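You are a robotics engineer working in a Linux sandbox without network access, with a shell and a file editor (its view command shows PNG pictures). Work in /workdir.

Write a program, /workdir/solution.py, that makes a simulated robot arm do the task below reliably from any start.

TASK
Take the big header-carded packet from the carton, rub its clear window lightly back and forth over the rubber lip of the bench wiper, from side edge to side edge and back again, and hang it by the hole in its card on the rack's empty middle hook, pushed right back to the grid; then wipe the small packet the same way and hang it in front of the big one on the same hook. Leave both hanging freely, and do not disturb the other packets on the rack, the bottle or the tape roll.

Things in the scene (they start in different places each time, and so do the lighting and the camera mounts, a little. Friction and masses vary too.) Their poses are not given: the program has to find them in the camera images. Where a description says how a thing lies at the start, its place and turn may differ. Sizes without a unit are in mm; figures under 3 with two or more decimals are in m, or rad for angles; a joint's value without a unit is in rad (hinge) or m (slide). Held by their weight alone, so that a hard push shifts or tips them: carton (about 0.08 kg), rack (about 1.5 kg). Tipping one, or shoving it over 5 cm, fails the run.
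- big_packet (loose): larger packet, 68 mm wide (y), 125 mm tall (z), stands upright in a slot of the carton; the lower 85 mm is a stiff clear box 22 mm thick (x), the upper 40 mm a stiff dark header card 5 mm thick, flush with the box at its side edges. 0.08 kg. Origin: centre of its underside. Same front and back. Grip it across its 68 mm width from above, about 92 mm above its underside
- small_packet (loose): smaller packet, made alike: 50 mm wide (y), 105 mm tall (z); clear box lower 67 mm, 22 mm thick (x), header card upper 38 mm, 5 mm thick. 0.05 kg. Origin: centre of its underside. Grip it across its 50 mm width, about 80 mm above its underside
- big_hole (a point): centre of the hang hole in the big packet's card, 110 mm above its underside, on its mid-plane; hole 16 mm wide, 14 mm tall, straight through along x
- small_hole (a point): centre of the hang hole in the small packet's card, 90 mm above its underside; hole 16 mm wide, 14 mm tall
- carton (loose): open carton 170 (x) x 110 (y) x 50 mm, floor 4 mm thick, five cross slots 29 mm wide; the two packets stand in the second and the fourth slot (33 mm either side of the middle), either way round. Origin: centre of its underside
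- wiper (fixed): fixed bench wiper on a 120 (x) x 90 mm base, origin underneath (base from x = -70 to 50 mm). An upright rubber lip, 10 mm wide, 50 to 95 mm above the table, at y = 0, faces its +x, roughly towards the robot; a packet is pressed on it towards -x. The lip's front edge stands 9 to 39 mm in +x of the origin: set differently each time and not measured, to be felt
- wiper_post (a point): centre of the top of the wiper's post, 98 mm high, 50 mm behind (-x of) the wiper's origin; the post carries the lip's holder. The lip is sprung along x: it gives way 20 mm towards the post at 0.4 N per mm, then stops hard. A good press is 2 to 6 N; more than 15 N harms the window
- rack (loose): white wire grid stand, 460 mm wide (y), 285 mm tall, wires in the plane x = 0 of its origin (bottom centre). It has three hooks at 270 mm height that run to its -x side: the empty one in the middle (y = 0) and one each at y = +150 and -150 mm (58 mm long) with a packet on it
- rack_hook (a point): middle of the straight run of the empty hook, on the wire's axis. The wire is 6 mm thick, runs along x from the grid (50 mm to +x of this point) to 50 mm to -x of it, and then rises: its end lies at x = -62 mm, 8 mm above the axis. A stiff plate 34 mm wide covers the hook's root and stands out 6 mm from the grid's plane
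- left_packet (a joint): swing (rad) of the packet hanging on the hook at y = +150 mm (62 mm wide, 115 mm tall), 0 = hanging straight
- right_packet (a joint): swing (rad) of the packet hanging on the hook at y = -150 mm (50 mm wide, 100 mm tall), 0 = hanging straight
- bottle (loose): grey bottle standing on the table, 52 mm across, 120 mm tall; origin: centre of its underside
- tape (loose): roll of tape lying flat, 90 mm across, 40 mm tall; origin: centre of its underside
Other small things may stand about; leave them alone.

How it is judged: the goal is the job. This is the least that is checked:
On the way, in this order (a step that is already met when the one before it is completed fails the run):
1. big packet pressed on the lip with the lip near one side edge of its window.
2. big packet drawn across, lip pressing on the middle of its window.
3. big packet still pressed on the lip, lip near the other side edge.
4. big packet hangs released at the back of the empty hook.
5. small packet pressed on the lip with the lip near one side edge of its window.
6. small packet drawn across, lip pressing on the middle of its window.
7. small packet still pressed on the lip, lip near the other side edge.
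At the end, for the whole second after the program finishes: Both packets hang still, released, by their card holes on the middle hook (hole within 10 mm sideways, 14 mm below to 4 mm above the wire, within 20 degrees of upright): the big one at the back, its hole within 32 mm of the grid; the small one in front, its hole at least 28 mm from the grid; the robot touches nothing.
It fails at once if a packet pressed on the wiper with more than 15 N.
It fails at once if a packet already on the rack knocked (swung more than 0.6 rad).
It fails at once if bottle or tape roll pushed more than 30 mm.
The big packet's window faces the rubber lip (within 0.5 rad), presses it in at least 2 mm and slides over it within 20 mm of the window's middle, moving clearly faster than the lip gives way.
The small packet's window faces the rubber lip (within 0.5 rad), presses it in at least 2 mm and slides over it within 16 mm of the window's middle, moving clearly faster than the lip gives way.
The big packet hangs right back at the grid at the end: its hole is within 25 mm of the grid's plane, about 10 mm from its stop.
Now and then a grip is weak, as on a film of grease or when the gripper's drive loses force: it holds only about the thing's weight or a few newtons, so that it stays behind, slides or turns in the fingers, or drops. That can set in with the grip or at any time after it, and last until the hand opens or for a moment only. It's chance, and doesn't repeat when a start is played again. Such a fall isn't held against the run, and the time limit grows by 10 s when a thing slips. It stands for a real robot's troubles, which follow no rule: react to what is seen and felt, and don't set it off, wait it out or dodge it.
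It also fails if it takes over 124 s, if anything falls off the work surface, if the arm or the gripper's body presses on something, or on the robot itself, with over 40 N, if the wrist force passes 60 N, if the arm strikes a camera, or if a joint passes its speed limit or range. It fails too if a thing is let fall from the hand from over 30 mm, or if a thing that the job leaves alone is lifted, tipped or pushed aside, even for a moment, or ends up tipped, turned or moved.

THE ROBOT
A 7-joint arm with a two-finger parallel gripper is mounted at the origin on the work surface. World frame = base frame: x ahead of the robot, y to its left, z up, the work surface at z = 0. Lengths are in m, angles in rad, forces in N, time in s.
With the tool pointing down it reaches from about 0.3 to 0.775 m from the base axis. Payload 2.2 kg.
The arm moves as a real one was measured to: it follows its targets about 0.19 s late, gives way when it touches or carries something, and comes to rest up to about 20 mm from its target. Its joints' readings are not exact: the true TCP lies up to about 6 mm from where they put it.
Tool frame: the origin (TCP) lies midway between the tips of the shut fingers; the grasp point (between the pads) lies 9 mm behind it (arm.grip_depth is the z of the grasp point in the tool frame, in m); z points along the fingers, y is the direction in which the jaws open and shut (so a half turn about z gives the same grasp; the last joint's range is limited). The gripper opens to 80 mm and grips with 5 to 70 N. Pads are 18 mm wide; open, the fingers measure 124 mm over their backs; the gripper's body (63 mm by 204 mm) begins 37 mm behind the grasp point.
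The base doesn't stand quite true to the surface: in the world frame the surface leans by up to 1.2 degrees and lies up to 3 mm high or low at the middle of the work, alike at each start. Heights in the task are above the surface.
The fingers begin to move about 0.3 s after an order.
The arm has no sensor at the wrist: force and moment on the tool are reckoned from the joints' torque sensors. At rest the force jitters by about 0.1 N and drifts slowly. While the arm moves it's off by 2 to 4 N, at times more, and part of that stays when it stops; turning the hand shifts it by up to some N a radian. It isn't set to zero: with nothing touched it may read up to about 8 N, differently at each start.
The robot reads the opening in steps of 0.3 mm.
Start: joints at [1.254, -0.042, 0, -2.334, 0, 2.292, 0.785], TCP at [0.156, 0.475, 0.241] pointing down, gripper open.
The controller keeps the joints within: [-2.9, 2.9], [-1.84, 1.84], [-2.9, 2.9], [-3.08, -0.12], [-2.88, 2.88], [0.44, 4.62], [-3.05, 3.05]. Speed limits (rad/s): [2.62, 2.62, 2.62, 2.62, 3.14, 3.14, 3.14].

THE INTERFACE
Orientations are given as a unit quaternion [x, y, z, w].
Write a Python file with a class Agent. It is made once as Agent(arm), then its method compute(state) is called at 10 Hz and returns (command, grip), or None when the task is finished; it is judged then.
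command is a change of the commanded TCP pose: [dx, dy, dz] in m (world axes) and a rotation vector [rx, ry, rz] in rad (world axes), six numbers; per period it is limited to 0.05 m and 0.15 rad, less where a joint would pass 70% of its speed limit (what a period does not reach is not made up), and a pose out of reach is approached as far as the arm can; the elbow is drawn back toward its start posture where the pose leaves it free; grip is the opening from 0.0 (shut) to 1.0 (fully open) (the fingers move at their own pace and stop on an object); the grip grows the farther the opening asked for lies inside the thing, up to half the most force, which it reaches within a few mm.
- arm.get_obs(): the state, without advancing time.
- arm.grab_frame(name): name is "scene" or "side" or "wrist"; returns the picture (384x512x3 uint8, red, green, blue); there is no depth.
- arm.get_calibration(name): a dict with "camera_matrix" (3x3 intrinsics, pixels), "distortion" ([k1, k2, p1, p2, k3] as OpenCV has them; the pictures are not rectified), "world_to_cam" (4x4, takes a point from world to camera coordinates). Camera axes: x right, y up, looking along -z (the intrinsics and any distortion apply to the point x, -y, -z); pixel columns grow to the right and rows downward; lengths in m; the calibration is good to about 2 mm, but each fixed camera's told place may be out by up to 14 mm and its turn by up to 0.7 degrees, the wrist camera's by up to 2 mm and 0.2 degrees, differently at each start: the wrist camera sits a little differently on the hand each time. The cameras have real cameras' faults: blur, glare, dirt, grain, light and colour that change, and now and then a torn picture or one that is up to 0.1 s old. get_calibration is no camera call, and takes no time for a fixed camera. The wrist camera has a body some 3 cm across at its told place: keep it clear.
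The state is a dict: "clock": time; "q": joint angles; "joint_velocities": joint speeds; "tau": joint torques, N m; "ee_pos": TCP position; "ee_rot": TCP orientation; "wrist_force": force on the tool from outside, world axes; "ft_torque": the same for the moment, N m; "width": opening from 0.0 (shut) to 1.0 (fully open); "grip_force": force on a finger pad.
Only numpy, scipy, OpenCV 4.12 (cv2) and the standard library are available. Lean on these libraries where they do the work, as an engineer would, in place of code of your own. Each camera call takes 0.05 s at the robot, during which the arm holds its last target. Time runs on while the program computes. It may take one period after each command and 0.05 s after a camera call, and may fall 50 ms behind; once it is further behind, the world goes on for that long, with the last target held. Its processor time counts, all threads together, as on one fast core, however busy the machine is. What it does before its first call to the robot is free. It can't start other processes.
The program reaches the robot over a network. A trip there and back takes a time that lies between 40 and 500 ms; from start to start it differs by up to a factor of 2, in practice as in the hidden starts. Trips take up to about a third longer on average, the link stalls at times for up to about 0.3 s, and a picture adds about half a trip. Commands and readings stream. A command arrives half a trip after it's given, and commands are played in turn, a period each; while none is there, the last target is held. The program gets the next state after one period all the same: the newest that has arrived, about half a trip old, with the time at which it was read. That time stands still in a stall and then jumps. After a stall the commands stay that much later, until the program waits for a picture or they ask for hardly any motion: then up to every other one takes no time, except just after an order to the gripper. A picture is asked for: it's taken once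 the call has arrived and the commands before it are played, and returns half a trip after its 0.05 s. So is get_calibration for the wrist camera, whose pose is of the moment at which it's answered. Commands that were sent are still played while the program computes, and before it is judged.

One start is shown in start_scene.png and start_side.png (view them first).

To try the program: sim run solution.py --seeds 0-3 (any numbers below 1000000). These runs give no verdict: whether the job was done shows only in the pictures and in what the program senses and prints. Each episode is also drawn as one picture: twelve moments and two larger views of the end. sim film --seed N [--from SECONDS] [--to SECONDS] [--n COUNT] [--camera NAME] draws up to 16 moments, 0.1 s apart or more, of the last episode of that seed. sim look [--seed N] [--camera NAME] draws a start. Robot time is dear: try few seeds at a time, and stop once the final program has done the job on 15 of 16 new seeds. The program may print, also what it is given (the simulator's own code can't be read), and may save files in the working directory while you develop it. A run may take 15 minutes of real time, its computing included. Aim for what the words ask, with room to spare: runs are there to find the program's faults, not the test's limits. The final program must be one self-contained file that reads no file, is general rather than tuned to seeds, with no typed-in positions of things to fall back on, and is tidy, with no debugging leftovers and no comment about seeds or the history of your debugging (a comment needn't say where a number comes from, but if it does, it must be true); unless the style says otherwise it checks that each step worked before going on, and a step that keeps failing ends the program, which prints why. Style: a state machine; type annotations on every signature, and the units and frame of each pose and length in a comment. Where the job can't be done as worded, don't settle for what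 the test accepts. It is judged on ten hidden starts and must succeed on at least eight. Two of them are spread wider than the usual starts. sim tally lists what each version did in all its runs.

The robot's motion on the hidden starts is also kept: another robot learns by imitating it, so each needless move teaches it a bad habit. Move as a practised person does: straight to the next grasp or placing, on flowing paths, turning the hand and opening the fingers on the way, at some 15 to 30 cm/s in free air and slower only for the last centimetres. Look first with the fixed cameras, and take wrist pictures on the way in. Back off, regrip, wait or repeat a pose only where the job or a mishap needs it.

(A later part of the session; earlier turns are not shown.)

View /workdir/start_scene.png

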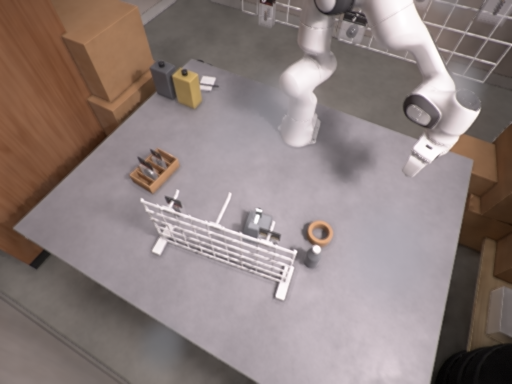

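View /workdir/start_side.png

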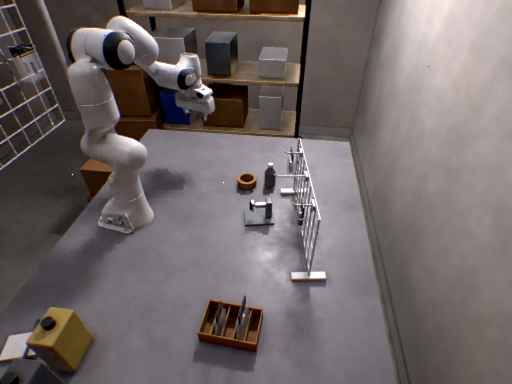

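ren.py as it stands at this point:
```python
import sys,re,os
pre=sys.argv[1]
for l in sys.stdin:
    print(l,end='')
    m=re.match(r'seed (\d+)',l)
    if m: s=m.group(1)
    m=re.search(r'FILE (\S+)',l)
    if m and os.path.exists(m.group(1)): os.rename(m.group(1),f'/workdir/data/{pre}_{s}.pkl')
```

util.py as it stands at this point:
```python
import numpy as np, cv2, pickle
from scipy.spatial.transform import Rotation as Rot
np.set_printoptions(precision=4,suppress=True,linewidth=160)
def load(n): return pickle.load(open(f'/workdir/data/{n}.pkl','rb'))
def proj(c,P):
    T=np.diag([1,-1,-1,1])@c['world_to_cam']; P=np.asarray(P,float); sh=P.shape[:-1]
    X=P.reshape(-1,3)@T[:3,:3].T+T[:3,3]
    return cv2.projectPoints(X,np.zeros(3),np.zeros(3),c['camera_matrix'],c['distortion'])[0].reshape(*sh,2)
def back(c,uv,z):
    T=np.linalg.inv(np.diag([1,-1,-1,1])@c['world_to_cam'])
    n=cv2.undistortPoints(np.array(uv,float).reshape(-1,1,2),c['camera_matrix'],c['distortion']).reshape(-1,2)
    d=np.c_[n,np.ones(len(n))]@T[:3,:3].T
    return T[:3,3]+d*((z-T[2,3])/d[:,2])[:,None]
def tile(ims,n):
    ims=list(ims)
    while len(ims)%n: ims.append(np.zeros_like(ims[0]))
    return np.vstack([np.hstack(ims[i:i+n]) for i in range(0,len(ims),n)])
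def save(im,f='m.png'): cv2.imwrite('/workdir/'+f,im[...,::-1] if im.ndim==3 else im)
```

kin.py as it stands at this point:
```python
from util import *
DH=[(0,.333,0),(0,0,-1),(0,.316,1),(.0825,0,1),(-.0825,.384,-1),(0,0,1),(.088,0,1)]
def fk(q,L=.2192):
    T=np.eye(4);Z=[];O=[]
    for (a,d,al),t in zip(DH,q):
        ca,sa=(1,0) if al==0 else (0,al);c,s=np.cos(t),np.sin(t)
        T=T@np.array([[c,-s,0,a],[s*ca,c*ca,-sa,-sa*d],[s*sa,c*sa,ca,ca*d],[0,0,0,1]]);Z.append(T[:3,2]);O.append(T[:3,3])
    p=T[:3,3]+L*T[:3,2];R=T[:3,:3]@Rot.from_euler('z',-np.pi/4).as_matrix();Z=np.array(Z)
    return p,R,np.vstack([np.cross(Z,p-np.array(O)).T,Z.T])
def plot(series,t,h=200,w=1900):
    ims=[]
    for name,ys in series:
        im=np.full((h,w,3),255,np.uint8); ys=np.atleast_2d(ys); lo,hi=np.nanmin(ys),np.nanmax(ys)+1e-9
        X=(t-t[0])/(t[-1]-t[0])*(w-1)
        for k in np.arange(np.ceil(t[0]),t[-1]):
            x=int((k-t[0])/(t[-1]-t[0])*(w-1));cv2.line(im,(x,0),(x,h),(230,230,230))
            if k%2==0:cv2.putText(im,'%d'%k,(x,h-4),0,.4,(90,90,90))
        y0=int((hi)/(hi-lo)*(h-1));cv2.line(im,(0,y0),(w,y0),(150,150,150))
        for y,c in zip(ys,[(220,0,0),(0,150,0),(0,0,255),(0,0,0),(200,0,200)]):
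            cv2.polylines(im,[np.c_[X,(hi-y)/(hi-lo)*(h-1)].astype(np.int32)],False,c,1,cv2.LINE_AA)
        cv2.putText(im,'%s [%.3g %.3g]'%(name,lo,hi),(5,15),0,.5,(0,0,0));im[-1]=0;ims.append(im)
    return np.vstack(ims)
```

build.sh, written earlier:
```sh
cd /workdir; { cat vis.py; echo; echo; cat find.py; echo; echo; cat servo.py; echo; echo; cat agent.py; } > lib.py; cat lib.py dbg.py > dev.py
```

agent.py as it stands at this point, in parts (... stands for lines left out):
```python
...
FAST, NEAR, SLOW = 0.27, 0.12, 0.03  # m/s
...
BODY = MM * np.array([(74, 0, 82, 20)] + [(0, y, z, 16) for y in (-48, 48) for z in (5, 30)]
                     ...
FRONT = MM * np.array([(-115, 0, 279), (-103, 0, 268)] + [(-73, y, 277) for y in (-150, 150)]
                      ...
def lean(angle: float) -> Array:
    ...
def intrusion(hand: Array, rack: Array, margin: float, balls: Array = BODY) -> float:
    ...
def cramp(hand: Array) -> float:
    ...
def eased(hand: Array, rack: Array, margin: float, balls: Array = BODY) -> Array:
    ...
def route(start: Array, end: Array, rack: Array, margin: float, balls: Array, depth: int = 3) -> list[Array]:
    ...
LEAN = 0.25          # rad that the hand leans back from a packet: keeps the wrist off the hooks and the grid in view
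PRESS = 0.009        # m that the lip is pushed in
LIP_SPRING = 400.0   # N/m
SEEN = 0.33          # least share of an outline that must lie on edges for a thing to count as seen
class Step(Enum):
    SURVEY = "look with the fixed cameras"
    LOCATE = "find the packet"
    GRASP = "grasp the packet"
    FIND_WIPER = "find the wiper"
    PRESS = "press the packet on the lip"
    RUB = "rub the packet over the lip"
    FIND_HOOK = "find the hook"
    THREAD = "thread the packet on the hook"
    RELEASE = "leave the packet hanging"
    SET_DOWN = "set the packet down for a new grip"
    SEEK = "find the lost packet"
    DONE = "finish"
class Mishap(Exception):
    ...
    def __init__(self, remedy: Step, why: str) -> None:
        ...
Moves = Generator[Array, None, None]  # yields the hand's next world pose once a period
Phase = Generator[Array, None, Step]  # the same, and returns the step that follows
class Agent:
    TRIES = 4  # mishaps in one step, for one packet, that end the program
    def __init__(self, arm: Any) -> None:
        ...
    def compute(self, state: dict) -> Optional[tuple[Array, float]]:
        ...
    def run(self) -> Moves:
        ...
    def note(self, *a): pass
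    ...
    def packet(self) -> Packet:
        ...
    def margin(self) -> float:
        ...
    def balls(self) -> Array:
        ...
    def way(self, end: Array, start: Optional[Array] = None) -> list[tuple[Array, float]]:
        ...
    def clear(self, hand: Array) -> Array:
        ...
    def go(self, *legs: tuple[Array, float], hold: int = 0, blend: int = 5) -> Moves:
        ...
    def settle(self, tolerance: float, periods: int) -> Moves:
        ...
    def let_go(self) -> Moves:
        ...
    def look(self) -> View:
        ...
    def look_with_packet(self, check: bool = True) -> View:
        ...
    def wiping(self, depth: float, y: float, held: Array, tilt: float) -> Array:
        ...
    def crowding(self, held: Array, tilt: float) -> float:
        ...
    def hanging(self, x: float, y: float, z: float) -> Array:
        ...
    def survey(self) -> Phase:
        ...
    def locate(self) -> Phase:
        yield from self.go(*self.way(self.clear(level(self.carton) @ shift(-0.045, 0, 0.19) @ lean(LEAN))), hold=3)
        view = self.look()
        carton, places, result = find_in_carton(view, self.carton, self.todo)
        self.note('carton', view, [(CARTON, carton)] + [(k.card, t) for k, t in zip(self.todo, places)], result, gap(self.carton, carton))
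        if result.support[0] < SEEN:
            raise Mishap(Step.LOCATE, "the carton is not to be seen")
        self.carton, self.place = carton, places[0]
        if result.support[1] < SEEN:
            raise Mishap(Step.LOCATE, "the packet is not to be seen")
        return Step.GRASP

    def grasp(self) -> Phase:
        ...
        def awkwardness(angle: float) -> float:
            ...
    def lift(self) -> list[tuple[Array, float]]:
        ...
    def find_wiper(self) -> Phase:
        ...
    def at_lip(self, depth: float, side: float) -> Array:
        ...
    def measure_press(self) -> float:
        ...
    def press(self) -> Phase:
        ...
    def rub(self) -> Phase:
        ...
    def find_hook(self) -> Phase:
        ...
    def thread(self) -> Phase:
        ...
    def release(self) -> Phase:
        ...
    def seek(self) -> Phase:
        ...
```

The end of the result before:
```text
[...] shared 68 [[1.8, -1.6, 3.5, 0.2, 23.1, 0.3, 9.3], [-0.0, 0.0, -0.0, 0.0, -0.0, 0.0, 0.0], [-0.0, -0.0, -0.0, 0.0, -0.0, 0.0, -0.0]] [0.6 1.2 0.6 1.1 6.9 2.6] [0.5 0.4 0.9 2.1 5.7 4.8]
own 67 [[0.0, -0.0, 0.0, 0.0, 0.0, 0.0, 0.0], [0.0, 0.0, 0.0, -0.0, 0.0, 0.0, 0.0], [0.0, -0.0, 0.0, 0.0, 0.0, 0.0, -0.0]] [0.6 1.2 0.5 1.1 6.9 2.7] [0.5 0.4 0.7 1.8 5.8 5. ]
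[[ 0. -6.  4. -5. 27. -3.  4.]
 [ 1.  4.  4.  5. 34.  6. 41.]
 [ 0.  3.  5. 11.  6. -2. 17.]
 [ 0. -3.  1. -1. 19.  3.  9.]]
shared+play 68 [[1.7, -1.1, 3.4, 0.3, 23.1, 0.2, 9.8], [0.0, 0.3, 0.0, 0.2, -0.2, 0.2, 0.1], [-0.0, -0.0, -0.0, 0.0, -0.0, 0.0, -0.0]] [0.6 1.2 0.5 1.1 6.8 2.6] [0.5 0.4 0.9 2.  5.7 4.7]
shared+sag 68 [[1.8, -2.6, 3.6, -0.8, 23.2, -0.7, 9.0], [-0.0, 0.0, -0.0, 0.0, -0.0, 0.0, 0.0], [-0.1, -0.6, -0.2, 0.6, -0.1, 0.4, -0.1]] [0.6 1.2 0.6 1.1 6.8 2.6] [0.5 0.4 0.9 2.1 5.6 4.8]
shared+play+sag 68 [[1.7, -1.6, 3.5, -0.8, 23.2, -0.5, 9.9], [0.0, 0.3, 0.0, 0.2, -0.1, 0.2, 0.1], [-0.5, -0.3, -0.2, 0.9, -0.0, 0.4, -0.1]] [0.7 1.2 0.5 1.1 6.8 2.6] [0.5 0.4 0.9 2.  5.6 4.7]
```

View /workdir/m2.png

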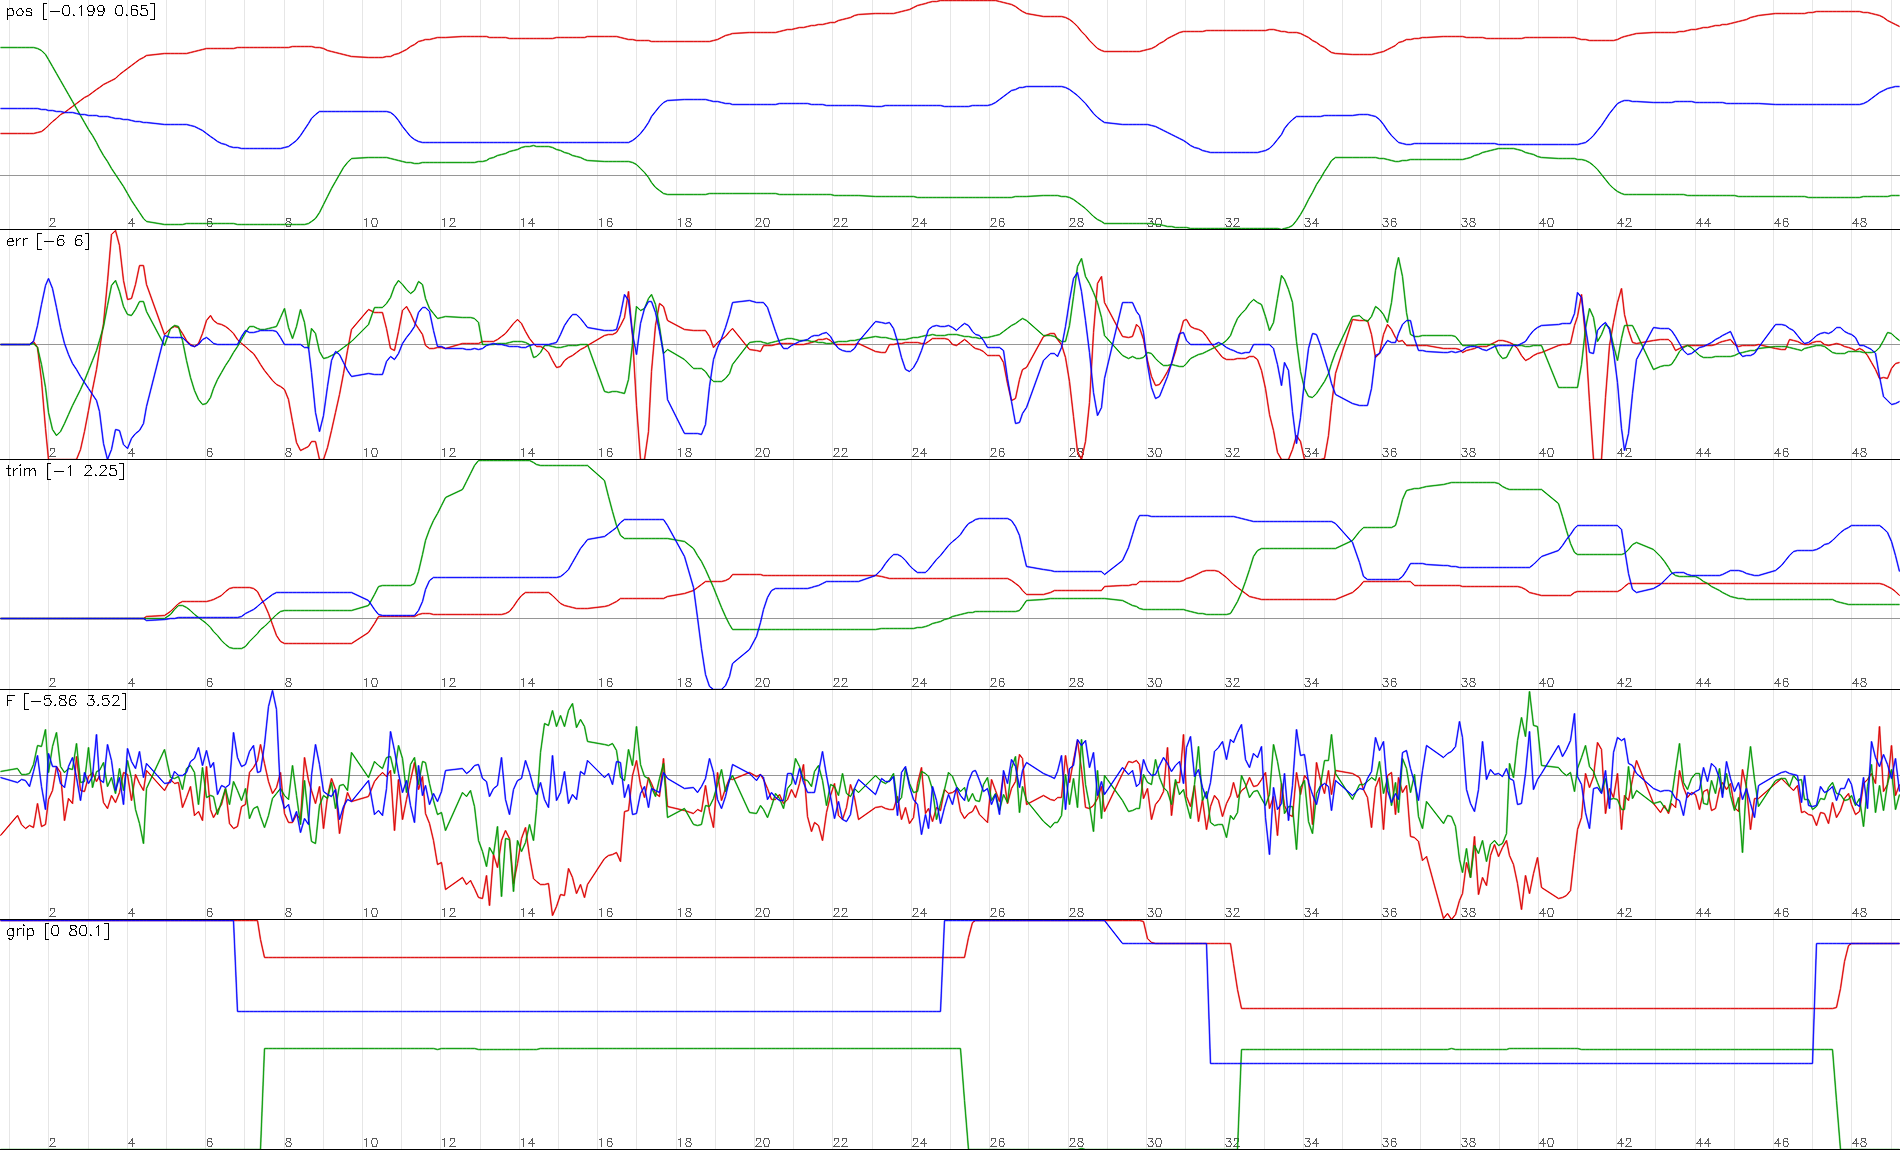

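```bash
cd /workdir; python3 - <<'E'
s=open('agent.py').read()
s=s.replace('''        carton, places, result = find_in_carton(view, self.carton, self.todo)''','''        carton, places, support = find_in_carton(view, self.carton, self.todo)
        result = Fit(0, 0, support)''')
open('agent.py','w').write(s)
E
sh build.sh; time sim run dev.py --seeds 28,22,25,14,2,30,31,13 | python3 ren.py r | grep -v -e FILE -e printed -e drawn; for s in 28 22 25 14 2 30 31 13; do echo == $s; python3 show.py r_$s x | grep -v fixed | awk '!/held/ || NR<5' | cut -c1-110; done
```

```text
seed 28: ran (78.2 s, 1.89 s of it while the program computed)
  peaks (forces smoothed over 0.04 s; joint_speed as a share of its limit): {'wrist_N': 48.82, 'joint_speed': 0.69}
    11.2 s, big packet, grasp the packet: the fingers hold 61 mm with 40 N
    18.6 s, big packet, grasp the packet: the fingers hold 48 mm with 18 N
    19.9 s, big packet, find the packet: the packet is not to be seen
    21.3 s, big packet, find the packet: the packet is not to be seen
    30.6 s, big packet, find the wiper: the wiper is not to be seen
    31.9 s, big packet, find the wiper: the wiper is not to be seen
seed 22: ran (50.63 s, 1.27 s of it while the program computed)
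  peaks (forces smoothed over 0.04 s; joint_speed as a share of its limit): {'wrist_N': 4.41, 'joint_speed': 0.42}
seed 25: ran (52.37 s, 1.25 s of it while the program computed)
  peaks (forces smoothed over 0.04 s; joint_speed as a share of its limit): {'wrist_N': 3.82, 'joint_speed': 0.7}
seed 14: ran (50.66 s, 1.26 s of it while the program computed)
  peaks (forces smoothed over 0.04 s; joint_speed as a share of its limit): {'wrist_N': 5.22, 'joint_speed': 0.67}
seed 2: ran (55.03 s, 1.23 s of it while the program computed)
  peaks (forces smoothed over 0.04 s; joint_speed as a share of its limit): {'wrist_N': 4.57, 'joint_speed': 0.66}
seed 30: ran (58.02 s, 1.43 s of it while the program computed)
  peaks (forces smoothed over 0.04 s; joint_speed as a share of its limit): {'wrist_N': 4.74, 'joint_speed': 0.48}
    10.2 s, big packet, find the wiper: the wiper is not to be seen
    11.5 s, big packet, find the wiper: the wiper is not to be seen
    13.0 s, big packet, find the wiper: the wiper is not to be seen
seed 31: ran (62.47 s, 1.43 s of it while the program computed)
  peaks (forces smoothed over 0.04 s; joint_speed as a share of its limit): {'wrist_N': 4.8, 'joint_speed': 0.49}
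    11.8 s, big packet, find the wiper: the wiper is not to be seen
    13.3 s, big packet, find the wiper: the wiper is not to be seen
    26.4 s, big packet, find the hook: the hook is not to be seen
seed 13: ran (11.12 s, 0.47 s of it while the program computed)
  peaks (forces smoothed over 0.04 s; joint_speed as a share of its limit): {'wrist_N': 1.91, 'joint_speed': 0.3}
    8.9 s, big packet, find the wiper: it slipped out of the fingers
8 run
== 28
  5.9 carton sup [0.77 0.51 0.53] [  3.4 -14.6  -3.   -0.2   9.7  20.7]
 12.8 carton sup [0.77 0.38 0.34] [-18.6  11.4   1.1  -6.7  -4.2 -97.6]
 19.9 carton sup [0.78 0.   0.52] [-0.2 -0.8  0.3  1.8 -4.9 -2.7]
 21.3 carton sup [0.7  0.31 0.58] [ 0.2 -2.2  0.8  3.4 -1.3  1.2]
 22.6 carton sup [0.7  0.41 0.51] [-1.4  1.7 -1.7 -1.2  8.5  1.8]
 26.3 grasped  [250.   -2.2   2.5  -6.1   8.6  18.3   3.3]
 30.6 wiper sup [0.18 0.11] [ 13.3  19.9 -45.5   0.4  -3.1   1.8  33. ]
 31.9 wiper sup [0.17 0.13] [ 19.7  24.3 -44.1  -6.4   1.7 -12.7 -20.6]
 33.8 wiper sup [0.58 0.58] [19.3  9.2 -5.2 -0.3 -8.3  6.3 94.2]
 36.3 press sup [0.45 0.54] [  7.9 100.  -28.1  -1.7   2.   -1.7   1.7   3.2  10.3]
 40.2 press sup [0.44 0.51] [  8.1 100.  -31.   -1.3   1.2  -1.7   1.7   2.2   2.7]
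 42.4 hook1 sup [0.5  0.45] [ 7.3 -8.6  5.6 -7.3 -2.8 28. ]
 44.2 hook2 sup [0.55 0.5 ] [-1.5  1.2 -1.8  0.1 -7.4  5.7]
 47.4 on sup [0.42 0.34] [ -0.8  -2.7  -2.   -4.9 -26.8  12.3 -64.2   2.8 270. ]
 52.0 hung sup [0.77 0.36] [ -1.4  -1.   -6.3  -7.2 -31.9 -12.8]
 55.1 carton sup [0.71 0.55] [ 3.   4.6  0.6  1.2 -0.6  8.5]
 58.0 grasped  [300.    1.3  -2.5   0.    0.5  -3.2  14.2]
 61.7 wiper sup [0.59 0.6 ] [18.2  0.2 -0.2 -2.4  2.3 -7.9  3.1]
 64.0 press sup [0.52 0.65] [  8.    0.  -16.8  -1.3  -0.    0.3   1.3   2.4  -2.2]
 67.3 press sup [0.46 0.65] [  7.9   0.  -18.9  -1.    0.7  -0.   -2.3  11.3  -3.8]
 69.7 hook2 sup [0.57 0.51] [  0.9   2.9   2.    3.9  28.2 -14.7]
 73.0 on sup [0.49 0.34] [ -2.5  -2.   -2.5  -7.7 -39.5  12.7 -63.9   2.6 269.2]
 76.7 hung sup [0.67 0.51] [  3.2  -0.7   2.8   6.1  42.8 -14.1]
== 22
  3.5 carton sup [0.71 0.66 0.56] [ 16.  -12.9   4.2   4.2  -2.8  68.2]
  6.2 grasped  [300.    2.1   0.8  -0.7  -4.9  -0.8   1.6]
  9.2 held sup [0.52] [ -1.4  -0.1  -1.1   6.8   6.4 -10.7]
  9.2 wiper sup [0.72 0.69] [ 24.5  13.2  -7.   -1.2 -14.2  -3.6  -5.9]
 11.6 press sup [0.62 0.54] [ 7.2  0.  27.9  0.8 -0.6 -0.8  3.7  8.9  6.6]
 15.3 press sup [0.64 0.55] [ 8.8  0.  29.7  1.3 -0.3 -0.3  0.4  6.5  5.4]
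 17.2 hook1 sup [0.77 0.52] [ 10.7  -6.7   1.7 -10.   -0.2   9.4]
 19.0 hook2 sup [0.69 0.53] [-0.2 -0.9 -0.3  0.1 -1.7 -0.5]
 22.1 on sup [0.68 0.42] [  0.9  -1.6   1.4  -0.    0.9   1.  -66.5   1.3 266.9]
 26.4 hung sup [0.81 0.36] [ -3.8  -2.2  -6.2   0.6 -36.7  -0.6]
 29.1 carton sup [0.68 0.52] [  3.4  -0.5  -0.2  -5.5   2.4 -28. ]
 32.1 grasped  [250.    1.5   2.6  -1.5  -1.   -1.3 -14. ]
 35.1 wiper sup [0.7  0.56] [24.3 -0.4 -0.4 -0.2  0.2 -3.2 -0.1]
 37.4 press sup [0.66 0.47] [ 7.5  0.  18.7  0.8  0.   0.2  4.   6.4  9.7]
 40.3 press sup [0.65 0.44] [ 6.4  0.  20.   0.9  0.4  0.4  2.4  3.9 10. ]
 42.6 hook2 sup [0.72 0.49] [-1.1  1.6 -1.5  0.1  0.3 -0.6]
 45.7 on sup [0.62 0.34] [ -1.3  -2.2  -2.3   2.3 -32.6   0.9 -64.2   1.6 269.6]
 49.2 hung sup [0.7  0.49] [ 1.5  0.2  2.4 -3.6 33.6 -4. ]
== 25
  5.8 carton sup [0.68 0.66 0.51] [  2.3  -9.2  -3.1   3.3  18.  -11.8]
  8.3 grasped  [300.    0.8  -1.4  -2.7  -1.2   5.    1.3]
 11.1 held sup [0.56] [ 1.  -0.5  0.5 -9.   7.6 10.7]
 11.1 wiper sup [0.59 0.55] [ 11.4   5.8 -17.   -1.6  -7.5   0.2  38. ]
 13.4 press sup [0.63 0.59] [  7.9 200.   28.2   3.6   1.6   1.2   4.8 -16.2  11.5]
 17.1 press sup [0.62 0.6 ] [  6.1 200.   31.1   3.    1.5   0.3   3.1 -15.9  11.5]
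 19.0 hook1 sup [0.54 0.52] [  2.7 -10.9   2.4  -6.7   0.4  43.3]
 20.6 hook2 sup [0.64 0.55] [-0.4  0.6 -0.1  1.9 -3.1  2. ]
 23.7 on sup [0.52 0.34] [ -2.   -1.9  -0.9  -2.7 -25.7   2.9 -63.1   1.9 268.4]
 27.9 hung sup [0.8  0.33] [ -1.1  -1.9  -7.9  -8.9 -28.1  -7.1]
 30.6 carton sup [0.68 0.47] [ 1.4 -0.8  1.7 -5.8  0.2  2. ]
 33.7 grasped  [300.   -1.1  -1.6  -0.1  -3.1   1.2  12.1]
 36.4 wiper sup [0.64 0.59] [11.3 -1.3 -0.2 -1.1  4.8  3.9 -3.7]
 38.8 press sup [0.62 0.67] [  6.8 150.   18.2   3.4   1.8   1.7  -1.3 -13.5  15.5]
 41.6 press sup [0.62 0.68] [  5.8 150.   21.8   2.7   2.4   1.3  -1.3 -13.2  12.9]
 44.0 hook2 sup [0.68 0.54] [ 1.8  2.3  0.9  2.1 25.4 -2.8]
 47.2 on sup [0.61 0.36] [  0.9  -1.7   1.7  -2.8  -2.9  -3.  -67.7   1.7 266.8]
 50.9 hung sup [0.66 0.5 ] [-0.8 -1.3 -0.9  1.4  6.6 -0.2]
== 14
  3.5 carton sup [0.72 0.52 0.59] [  8.1  -1.5   6.4   4.1  -5.3 -19.4]
  6.4 grasped  [300.    0.5  -0.1  -1.2  -5.9  -4.4   2.7]
  9.7 held sup [0.46] [-1.3 -1.  -0.2 -1.2 15.1  5.7]
  9.7 wiper sup [0.56 0.68] [37.1 21.8 10.2 -3.6  1.2 14.4  1.1]
 12.1 press sup [0.51 0.66] [  9.1 100.   30.2  -1.5  -1.3   1.3  -9.2  -6.8  13. ]
 15.9 press sup [0.5  0.71] [  9.4 100.   29.4  -1.4  -0.7   1.4  -7.3  -6.4  10.7]
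 17.8 hook1 sup [0.71 0.55] [ 6.4 -3.1  4.2 -1.3 -3.5 10.8]
 19.5 hook2 sup [0.72 0.56] [-0.4  0.2 -0.3 -1.4 -1.3  0.8]
 22.6 on sup [0.62 0.44] [  1.2  -1.    1.3  -1.9   3.4  -1.2 -65.8   1.4 266.6]
 26.7 hung sup [0.8  0.35] [ -2.6  -2.7  -6.3   2.  -38.4  -2.3]
 29.3 carton sup [0.75 0.64] [ 1.6 -1.5  0.3 -0.5  1.9 -0.7]
 32.0 grasped  [300.    0.4   2.5  -0.    5.   -0.3 -16. ]
 35.1 wiper sup [0.66 0.66] [ 36.1  -0.   -0.   -1.2  -2.7 -10.7  -2.9]
 37.4 press sup [0.5 0.6] [ 8.7 50.  21.1 -0.9 -0.4  2.2 -4.7 -6.7 13.5]
 40.3 press sup [0.49 0.59] [ 8.  50.  23.3 -0.8  0.2  1.6  0.7  2.4 12.8]
 42.6 hook2 sup [0.73 0.54] [-1.   0.9 -1.5  0.9 -1.4  0.8]
 45.7 on sup [0.61 0.33] [ -1.6  -1.3  -1.    2.3 -27.3   1.2 -64.2   1.4 268. ]
 49.2 hung sup [0.77 0.51] [ 0.1 -2.1  0.7 -1.8  2.1 -2.1]
== 2
  5.5 carton sup [0.67 0.62 0.46] [ -6.  -10.6  -1.7   6.2  13.4  19.2]
  8.3 grasped  [250.    1.9  -1.8  -1.4  -0.9   4.1   1.5]
 11.4 held sup [0.62] [ 0.6 -2.1 -0.  -5.  -0.5 10.6]
 11.4 wiper sup [0.66 0.68] [ 29.9  -1.4 -17.7  -3.3 -13.8   2.9  53. ]
 13.9 press sup [0.57 0.71] [  9.2   0.  -31.   -0.5   1.7   0.3   6.9   6.7  -6.9]
 17.9 press sup [0.61 0.73] [  7.9   0.  -27.4  -0.7   1.4   0.7  10.5   2.3 -12.5]
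 20.0 hook1 sup [0.7  0.47] [ -7.2 -16.7   1.9  -8.7   7.6  17.2]
 21.8 hook2 sup [0.48 0.43] [-0.4 -0.3 -0.9 -3.4 -2.7  1.3]
 25.0 on sup [0.5  0.33] [  0.3  -1.6   2.7   3.    4.   -0.9 -65.2   1.4 265.7]
 29.5 hung sup [0.62 0.31] [ -1.1  -2.8  -0.8  -1.7 -21.   -4. ]
 31.7 carton sup [0.67 0.51] [ 1.1 -0.4  0.8 -4.6  2.3  9.8]
 35.0 grasped  [250.    1.8  -2.   -0.4   3.8  -5.1   6.6]
 38.1 wiper sup [0.67 0.66] [30.   0.2  1.7  0.6  7.6 -4.4 -4.7]
 40.5 press sup [0.69 0.78] [  8.    0.  -19.7  -0.1  -0.3   0.3   6.7   3.6  -6. ]
 43.6 press sup [0.67 0.75] [  7.5   0.  -20.   -0.4  -0.1   0.4   7.3   2.6  -5.8]
 46.3 hook2 sup [0.53 0.41] [-0.1  0.1 -0.1  0.9  0.2 -1.2]
 49.6 on sup [0.49 0.23] [  0.9  -2.4  -0.2  -2.  -29.2   6.7 -67.3   1.8 267.9]
 53.5 hung sup [0.66 0.42] [-0.7 -2.4  0.6 -0.5  5.5 -1.3]
== 30
  4.3 carton sup [0.65 0.65 0.55] [ 0.4 -2.7  4.7 10.  -0.  -3.9]
  7.1 grasped  [250.    3.7   0.7   0.   -7.1  -2.2  -0.3]
 10.2 held sup [0.6] [-2.1  1.4 -1.8 -6.7  0.2  0.7]
 10.2 wiper sup [0.26 0.22] [ 15.1  -4.2 -12.8  -3.4  -6.9   9.3  92.6]
 11.5 wiper sup [0.21 0.31] [  4.6 -45.1 -25.5  -0.9 -27.9  -0.7 509.2]
 13.0 wiper sup [0.18 0.27] [   5.4  -35.1   24.5    2.3  -27.9  -12.3 -546.2]
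 14.9 wiper sup [0.7  0.72] [ 37.2  40.9  23.   -4.   -0.6 -11.5 -10.1]
 17.4 press sup [0.57 0.56] [  9.2   0.  -35.2  -1.    1.    0.4   7.3   5.4 -12.4]
 21.7 press sup [0.59 0.53] [  8.4   0.  -29.9  -0.8   0.6   1.1   7.5   5.8 -10.7]
 23.7 hook1 sup [0.55 0.43] [ 0.4 -3.   0.5 -5.4  1.3 20.6]
 25.5 hook2 sup [0.5  0.43] [-0.  -0.6  0.8  1.3 -0.  -0.3]
 28.6 on sup [0.46 0.28] [  0.5  -1.3   2.1  -2.3  -3.2   7.  -66.2   1.4 266.5]
 33.2 hung sup [0.69 0.31] [ -0.4  -2.4   0.7  -3.2 -14.9  -6.5]
 35.9 carton sup [0.66 0.5 ] [-0.1 -2.2 -1.  -3.7  5.7 -2.3]
 39.1 grasped  [250.    2.1   1.1  -0.8  -6.4  -7.1  -6.5]
 41.5 wiper sup [0.63 0.65] [37.   0.   1.7  0.7  2.5 -2.6  9.9]
 43.9 press sup [0.58 0.73] [  7.2   0.  -19.5   0.3   0.1  -1.7   3.7  12.   -9.3]
 46.9 press sup [0.57 0.68] [  7.    0.  -20.5  -0.1   0.4  -1.6   3.2   9.8  -6.2]
 49.3 hook2 sup [0.55 0.4 ] [-0.2  0.8  0.6 -1.1 -0.2  1. ]
 52.6 on sup [0.58 0.27] [  0.5  -1.6   0.3  -0.4 -17.8  -7.6 -66.5   1.5 268. ]
 56.5 hung sup [0.59 0.39] [ 0.1 -2.5 -0.  -1.8  3.7 -2.4]
== 31
  4.2 carton sup [0.65 0.65 0.68] [ 15.3   5.8   5.   -2.7  -5.8 -37.5]
  7.8 grasped  [250.    1.    1.3  -0.4  -7.7  -6.1   6.9]
 11.8 held sup [0.69] [ -0.3  -0.3  -0.9 -10.7  17.1   3.8]
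 11.8 wiper sup [0.17 0.18] [ -6.8  -0.4  21.6   1.9 -17.1  10.3 513.8]
 13.3 wiper sup [0.21 0.33] [  33.2  -30.9    8.4   -9.     1.8   13.  -148. ]
 15.8 wiper sup [0.62 0.67] [ 13.7  29.5   6.9  -2.3  -8.4   2.3 -48.9]
 18.4 press sup [0.49 0.76] [  8.4 100.  -30.7  -0.5   0.9   1.1  10.   -8.2  -7.3]
 22.4 press sup [0.54 0.61] [  8.6 100.  -28.8  -0.5   0.6   2.4   9.9  -7.5  -1.3]
 24.5 hook1 sup [0.35 0.57] [ 9.9  2.1  3.3 -9.9  7.4  8.2]
 26.4 hook2 sup [0.26 0.56] [ 0.1 -0.4  0.7 -1.  -1.3  1.4]
 28.3 hook2 sup [0.36 0.54] [ 0.1 -0.5  0.4 -1.2 -1.3  1.4]
 31.5 on sup [0.39 0.42] [  1.   -1.5   0.5  -0.9   0.9   4.4 -66.2   1.3 267.8]
 36.1 hung sup [0.75 0.34] [ -4.1  -1.9  -5.4   0.2 -25.8  -9.5]
 39.3 carton sup [0.68 0.6 ] [ 2.1 -1.8  1.3  1.4  9.4  0.8]
 42.3 grasped  [300.    1.5   1.4  -0.8  -2.7   2.7  -1.9]
 45.4 wiper sup [0.61 0.58] [13.6 -1.2  1.5 -0.3  3.6  6.8  2.2]
 47.8 press sup [0.68 0.8 ] [  8.9   0.  -17.8   0.4  -0.7   1.2   3.7  -6.8  -5.3]
 51.1 press sup [0.57 0.8 ] [  7.3   0.  -19.4   0.6  -0.6  -1.1   4.2 -22.  -12.5]
 53.7 hook2 sup [0.44 0.53] [-0.6  1.6 -0.6  1.   2.1 -4.5]
 57.0 on sup [0.49 0.39] [  1.   -1.4   1.   -1.4   1.3   3.7 -66.9   1.  268.1]
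 60.9 hung sup [0.65 0.47] [-2.4 -0.7 -0.7 -0.4 -1.  -6.1]
== 13
  5.0 carton sup [0.66 0.62 0.56] [  6.6  -2.2  -0.5 -10.1   8.1  23.4]
  8.0 grasped  [300.    0.6  -0.9  -1.5  -2.6   4.1   2.6]
  9.7 lost  

real	1m51.348s
user	0m0.057s
sys	0m0.013s
```

```bash
cd /workdir; python3 show.py r_28 x >/dev/null; cp m2.png m3.png; sim film --seed 28 --from 5.5 --to 12 --n 12 --camera wrist; sim film --seed 13 --from 7 --to 10 --n 12 --camera side; python3 -c "
from util import *
for l in load('r_13')['log'][-25:]: print('%.2f %.1f %.1f'%(l['st']['clock'],l['st']['width']*80,l['st']['grip_force']),l['hand'][:3,3],l['st']['wrist_force'])
for l in load('r_28')['log'][30:100:3]: print('%.2f'%l['st']['clock'],l['goal'][:3,3],l['hand'][:3,3],l['st']['wrist_force'],l['st']['q'])"
```

```text
picture: /workdir/pics/part_0_28.png
picture: /workdir/pics/part_1_13.png
6.91 80.1 0.0 [ 0.512  -0.25    0.1205] [0.597  6.3104 0.9474]
7.02 80.1 0.0 [ 0.5121 -0.2502  0.1133] [2.3632 5.0944 1.6703]
7.12 80.1 0.0 [ 0.5122 -0.2503  0.1077] [2.7151 4.9866 0.3713]
7.22 80.1 0.0 [ 0.5124 -0.2506  0.1035] [1.2602 4.9868 0.0538]
7.32 80.1 0.0 [ 0.5126 -0.2508  0.1006] [1.3193 5.1563 0.5629]
7.42 80.1 0.0 [ 0.5128 -0.2511  0.0991] [1.4066 5.1913 0.6448]
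7.52 80.1 0.0 [ 0.5131 -0.2515  0.0988] [1.9204 5.4233 1.2319]
7.62 80.1 0.0 [ 0.5133 -0.2518  0.099 ] [1.7211 4.6285 1.2098]
7.72 80.1 0.0 [ 0.5134 -0.2521  0.0991] [1.986  5.6264 1.1972]
7.82 79.2 0.0 [ 0.5134 -0.2522  0.099 ] [2.071  5.9807 1.2273]
7.92 71.7 0.0 [ 0.5135 -0.2521  0.0989] [1.622  5.5156 1.026 ]
8.02 67.1 35.0 [ 0.5137 -0.252   0.0989] [0.9359 5.8879 2.2301]
8.12 67.1 35.0 [ 0.5138 -0.252   0.0988] [0.2133 5.2572 3.3358]
8.22 67.5 4.9 [ 0.514  -0.2519  0.0988] [0.9786 5.5437 1.7236]
8.31 67.5 2.8 [ 0.5142 -0.2517  0.0987] [1.3044 6.1129 1.4772]
8.42 67.5 2.8 [ 0.5146 -0.2521  0.0998] [ 2.4639  5.0267 -0.0586]
8.52 67.5 2.8 [ 0.5157 -0.2523  0.1032] [ 1.4539  5.0899 -0.3396]
8.61 67.5 2.8 [ 0.5167 -0.2519  0.1088] [ 0.1645  5.4911 -1.8346]
8.72 67.5 2.8 [ 0.5177 -0.2525  0.1198] [2.0224 4.0035 0.8949]
8.81 67.5 2.8 [ 0.5183 -0.2538  0.1331] [ 0.1974  4.9927 -1.3194]
8.92 54.5 0.0 [ 0.5185 -0.2551  0.1534] [ 2.114   4.9945 -1.4566]
9.02 48.8 0.0 [ 0.5185 -0.2545  0.1753] [ 2.1872  5.4524 -0.3276]
9.12 48.2 0.0 [ 0.5187 -0.2506  0.1979] [1.9056 3.9499 1.6832]
9.22 47.9 0.0 [ 0.5183 -0.2424  0.2172] [1.2931 5.6166 1.1343]
9.32 47.9 0.0 [ 0.5165 -0.2339  0.2285] [1.1755 4.5178 1.4555]
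4.31 [ 0.3603 -0.2462  0.1989] [ 0.3331 -0.0999  0.2136] [-3.6801  0.4959  3.0066] [ 0.289  -0.6403 -0.7803 -2.933  -0.4894  2.5419  0.297 ]
4.60 [ 0.3716 -0.3262  0.1936] [ 0.3464 -0.1815  0.2071] [-4.6002 -0.3452  2.8106] [ 0.2934 -0.4963 -0.9371 -2.8117 -0.4145  2.6057  0.1613]
4.91 [ 0.3787 -0.3766  0.1903] [ 0.3558 -0.2615  0.1976] [-3.4393 -0.5887  2.5374] [ 0.4178 -0.3286 -1.1605 -2.6633 -0.1255  2.645  -0.092 ]
5.20 [ 0.3792 -0.3805  0.19  ] [ 0.3621 -0.3192  0.1833] [-2.6632  2.6795  0.4005] [ 0.8219 -0.185  -1.6065 -2.5297  0.0973  2.6471 -0.2691]
5.92 [ 0.3807 -0.3808  0.1894] [ 0.3765 -0.3532  0.1872] [-2.4013  0.2558  2.4569] [ 1.0534 -0.2627 -1.8668 -2.4348 -0.0605  2.6477 -0.1394]
6.36 [ 0.4008 -0.3853  0.1806] [ 0.378  -0.3536  0.1867] [-2.0954 -0.3333  1.8807] [ 1.0514 -0.2805 -1.8668 -2.4304 -0.0668  2.6477 -0.1365]
6.65 [ 0.4332 -0.3925  0.1666] [ 0.3797 -0.3593  0.187 ] [-3.1201  1.0613  1.7408] [ 1.0754 -0.2956 -1.8941 -2.4123 -0.1249  2.6412 -0.0897]
6.95 [ 0.4585 -0.3982  0.1504] [ 0.4019 -0.3718  0.1807] [-3.4533  0.1656  3.3558] [ 1.2304 -0.3749 -2.0309 -2.3286 -0.2624  2.6272  0.0298]
7.25 [ 0.463  -0.3992  0.1279] [ 0.4343 -0.3801  0.1666] [-2.4536 -0.0079  1.6626] [ 1.3807 -0.4895 -2.1421 -2.2182 -0.3965  2.6018  0.1452]
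7.55 [ 0.463  -0.3992  0.1076] [ 0.4565 -0.3866  0.146 ] [-2.2926 -0.9308  3.1697] [ 1.473  -0.5922 -2.2095 -2.1339 -0.5101  2.5918  0.2301]
7.85 [ 0.463  -0.3992  0.0983] [ 0.4651 -0.3971  0.1364] [-2.723   2.5493 14.7618] [ 1.4959 -0.6458 -2.2328 -2.0946 -0.6014  2.6098  0.2852]
8.15 [ 0.463  -0.3992  0.0977] [ 0.4696 -0.4024  0.1345] [-4.4603  2.503  21.1494] [ 1.5049 -0.6656 -2.2395 -2.0755 -0.6537  2.616   0.3187]
8.46 [ 0.463  -0.3992  0.0977] [ 0.4722 -0.4068  0.1334] [-3.0473  0.2785 23.7762] [ 1.507  -0.6813 -2.2405 -2.0607 -0.6916  2.6159  0.3433]
8.75 [ 0.463  -0.3992  0.0977] [ 0.4735 -0.4101  0.1326] [-2.859  -0.4374 26.213 ] [ 1.5067 -0.6926 -2.2405 -2.0508 -0.7158  2.616   0.3606]
9.05 [ 0.463  -0.3992  0.0977] [ 0.4738 -0.4149  0.1313] [-3.4075 -2.1408 30.6816] [ 1.5037 -0.7057 -2.2405 -2.0399 -0.7403  2.616   0.3743]
9.35 [ 0.463  -0.3992  0.0977] [ 0.4742 -0.4201  0.1299] [-3.2341 -4.1433 35.1276] [ 1.4983 -0.7222 -2.2385 -2.0276 -0.7632  2.6159  0.3836]
9.65 [ 0.463  -0.3992  0.0977] [ 0.4746 -0.4226  0.1306] [-1.7675 -3.5547 40.2999] [ 1.4912 -0.7299 -2.2321 -2.0232 -0.7912  2.616   0.4033]
9.95 [ 0.463  -0.3992  0.0977] [ 0.4746 -0.4212  0.1299] [-3.9215 -4.     47.5374] [ 1.4906 -0.7303 -2.2299 -2.0268 -0.8234  2.6159  0.4311]
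10.25 [ 0.463  -0.3992  0.0977] [ 0.4739 -0.4187  0.1297] [-1.1474 -3.7023 49.3836] [ 1.4839 -0.7303 -2.2225 -2.0347 -0.848   2.616   0.4504]
10.56 [ 0.463  -0.3992  0.1113] [ 0.473  -0.4089  0.1292] [-2.1951 -2.8733 49.9013] [ 1.4667 -0.7303 -2.2015 -2.0576 -0.8682  2.616   0.4709]
10.85 [ 0.463  -0.3992  0.1426] [ 0.472 -0.401  0.13 ] [-2.6551 -1.5211 49.3731] [ 1.4515 -0.7268 -2.1839 -2.0782 -0.8793  2.6185  0.485 ]
11.15 [ 0.463  -0.3992  0.1537] [ 0.4676 -0.3928  0.1323] [-2.3833 -1.3758 34.6513] [ 1.4153 -0.7255 -2.1503 -2.1065 -0.8777  2.6156  0.4867]
11.45 [ 0.4351 -0.3981  0.1663] [ 0.4544 -0.3871  0.1357] [-0.6744 -5.2233 21.0413] [ 1.3537 -0.7255 -2.0968 -2.1346 -0.8473  2.5702  0.4864]
11.75 [ 0.3884 -0.3962  0.1874] [ 0.4483 -0.3865  0.1369] [-0.9278 -7.1151 18.2641] [ 1.3272 -0.7254 -2.0782 -2.146  -0.8334  2.5573  0.4774]
```

```bash
cd /workdir; cat > t4.py <<'E'
from kin import *
ims=[]
for s in (21,22,25,14,2,5):
    L=load(f'r_{s}')['log'];t=np.array([l['st']['clock'] for l in L]);Q=np.array([l['st']['q'] for l in L]);W=np.array([l['st']['joint_velocities'] for l in L])
    ims.append(plot([(f'{s} q1 q2 q3 q5 vmax',np.vstack([Q.T[[0,1,2,4]],abs(W).max(1)]))],t,250))
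save(np.vstack(ims))
def ik(L,k,mode,lam=0):
    q0=L[0]['st']['q'];q=q0.copy();o=[]
    for l in L:
        for it in range(2):
            pp,R,J=fk(q);e=np.r_[l['sent'][:3,3]-pp,Rot.from_matrix(l['sent'][:3,:3]@R.T).as_rotvec()];Ji=np.linalg.pinv(J);N=np.eye(7)-Ji@J
            g={0:N[:,2]*-q[2],1:N[:,2]*-q[2]/N[2,2]/2,2:N@((q0-q)*[0,1,1,1,1,1,0]),3:N@((q0-q)*[0,0,1,0,1,0,0]),4:N@((q0-q)*[0,1,1,1,0,0,0]),5:N@((q0-q)*[0,1,1,1,1,1,1]),6:N@(q0-q)}[mode]
            q=q+Ji@e+k*g*(it==0)
        o.append(q)
    return np.array(o)
for mode in range(7):
  r=[]
  for k in (.04,.05,.06,.08,.1):
    e=[]
    for s in (21,5):
        L=load(f'r_{s}')['log'][:330];Q=np.array([l['st']['q'] for l in L]);e.append(np.abs(ik(L,k,mode)[:-5,2]-Q[5:,2]).mean())
    r.append(np.mean(e).round(3))
  print(mode,*r)
E
OPENBLAS_NUM_THREADS=1 python3 t4.py
```

View /workdir/m.png

```text
0 0.089 0.065 0.055 0.049 0.052
1 0.063 0.051 0.046 0.05 0.063
2 0.042 0.025 0.024 0.046 0.069
3 0.038 0.021 0.023 0.051 0.074
4 0.082 0.06 0.052 0.048 0.054
5 0.03 0.043 0.058 0.085 0.106
6 0.458 0.453 0.45 0.446 0.444
```

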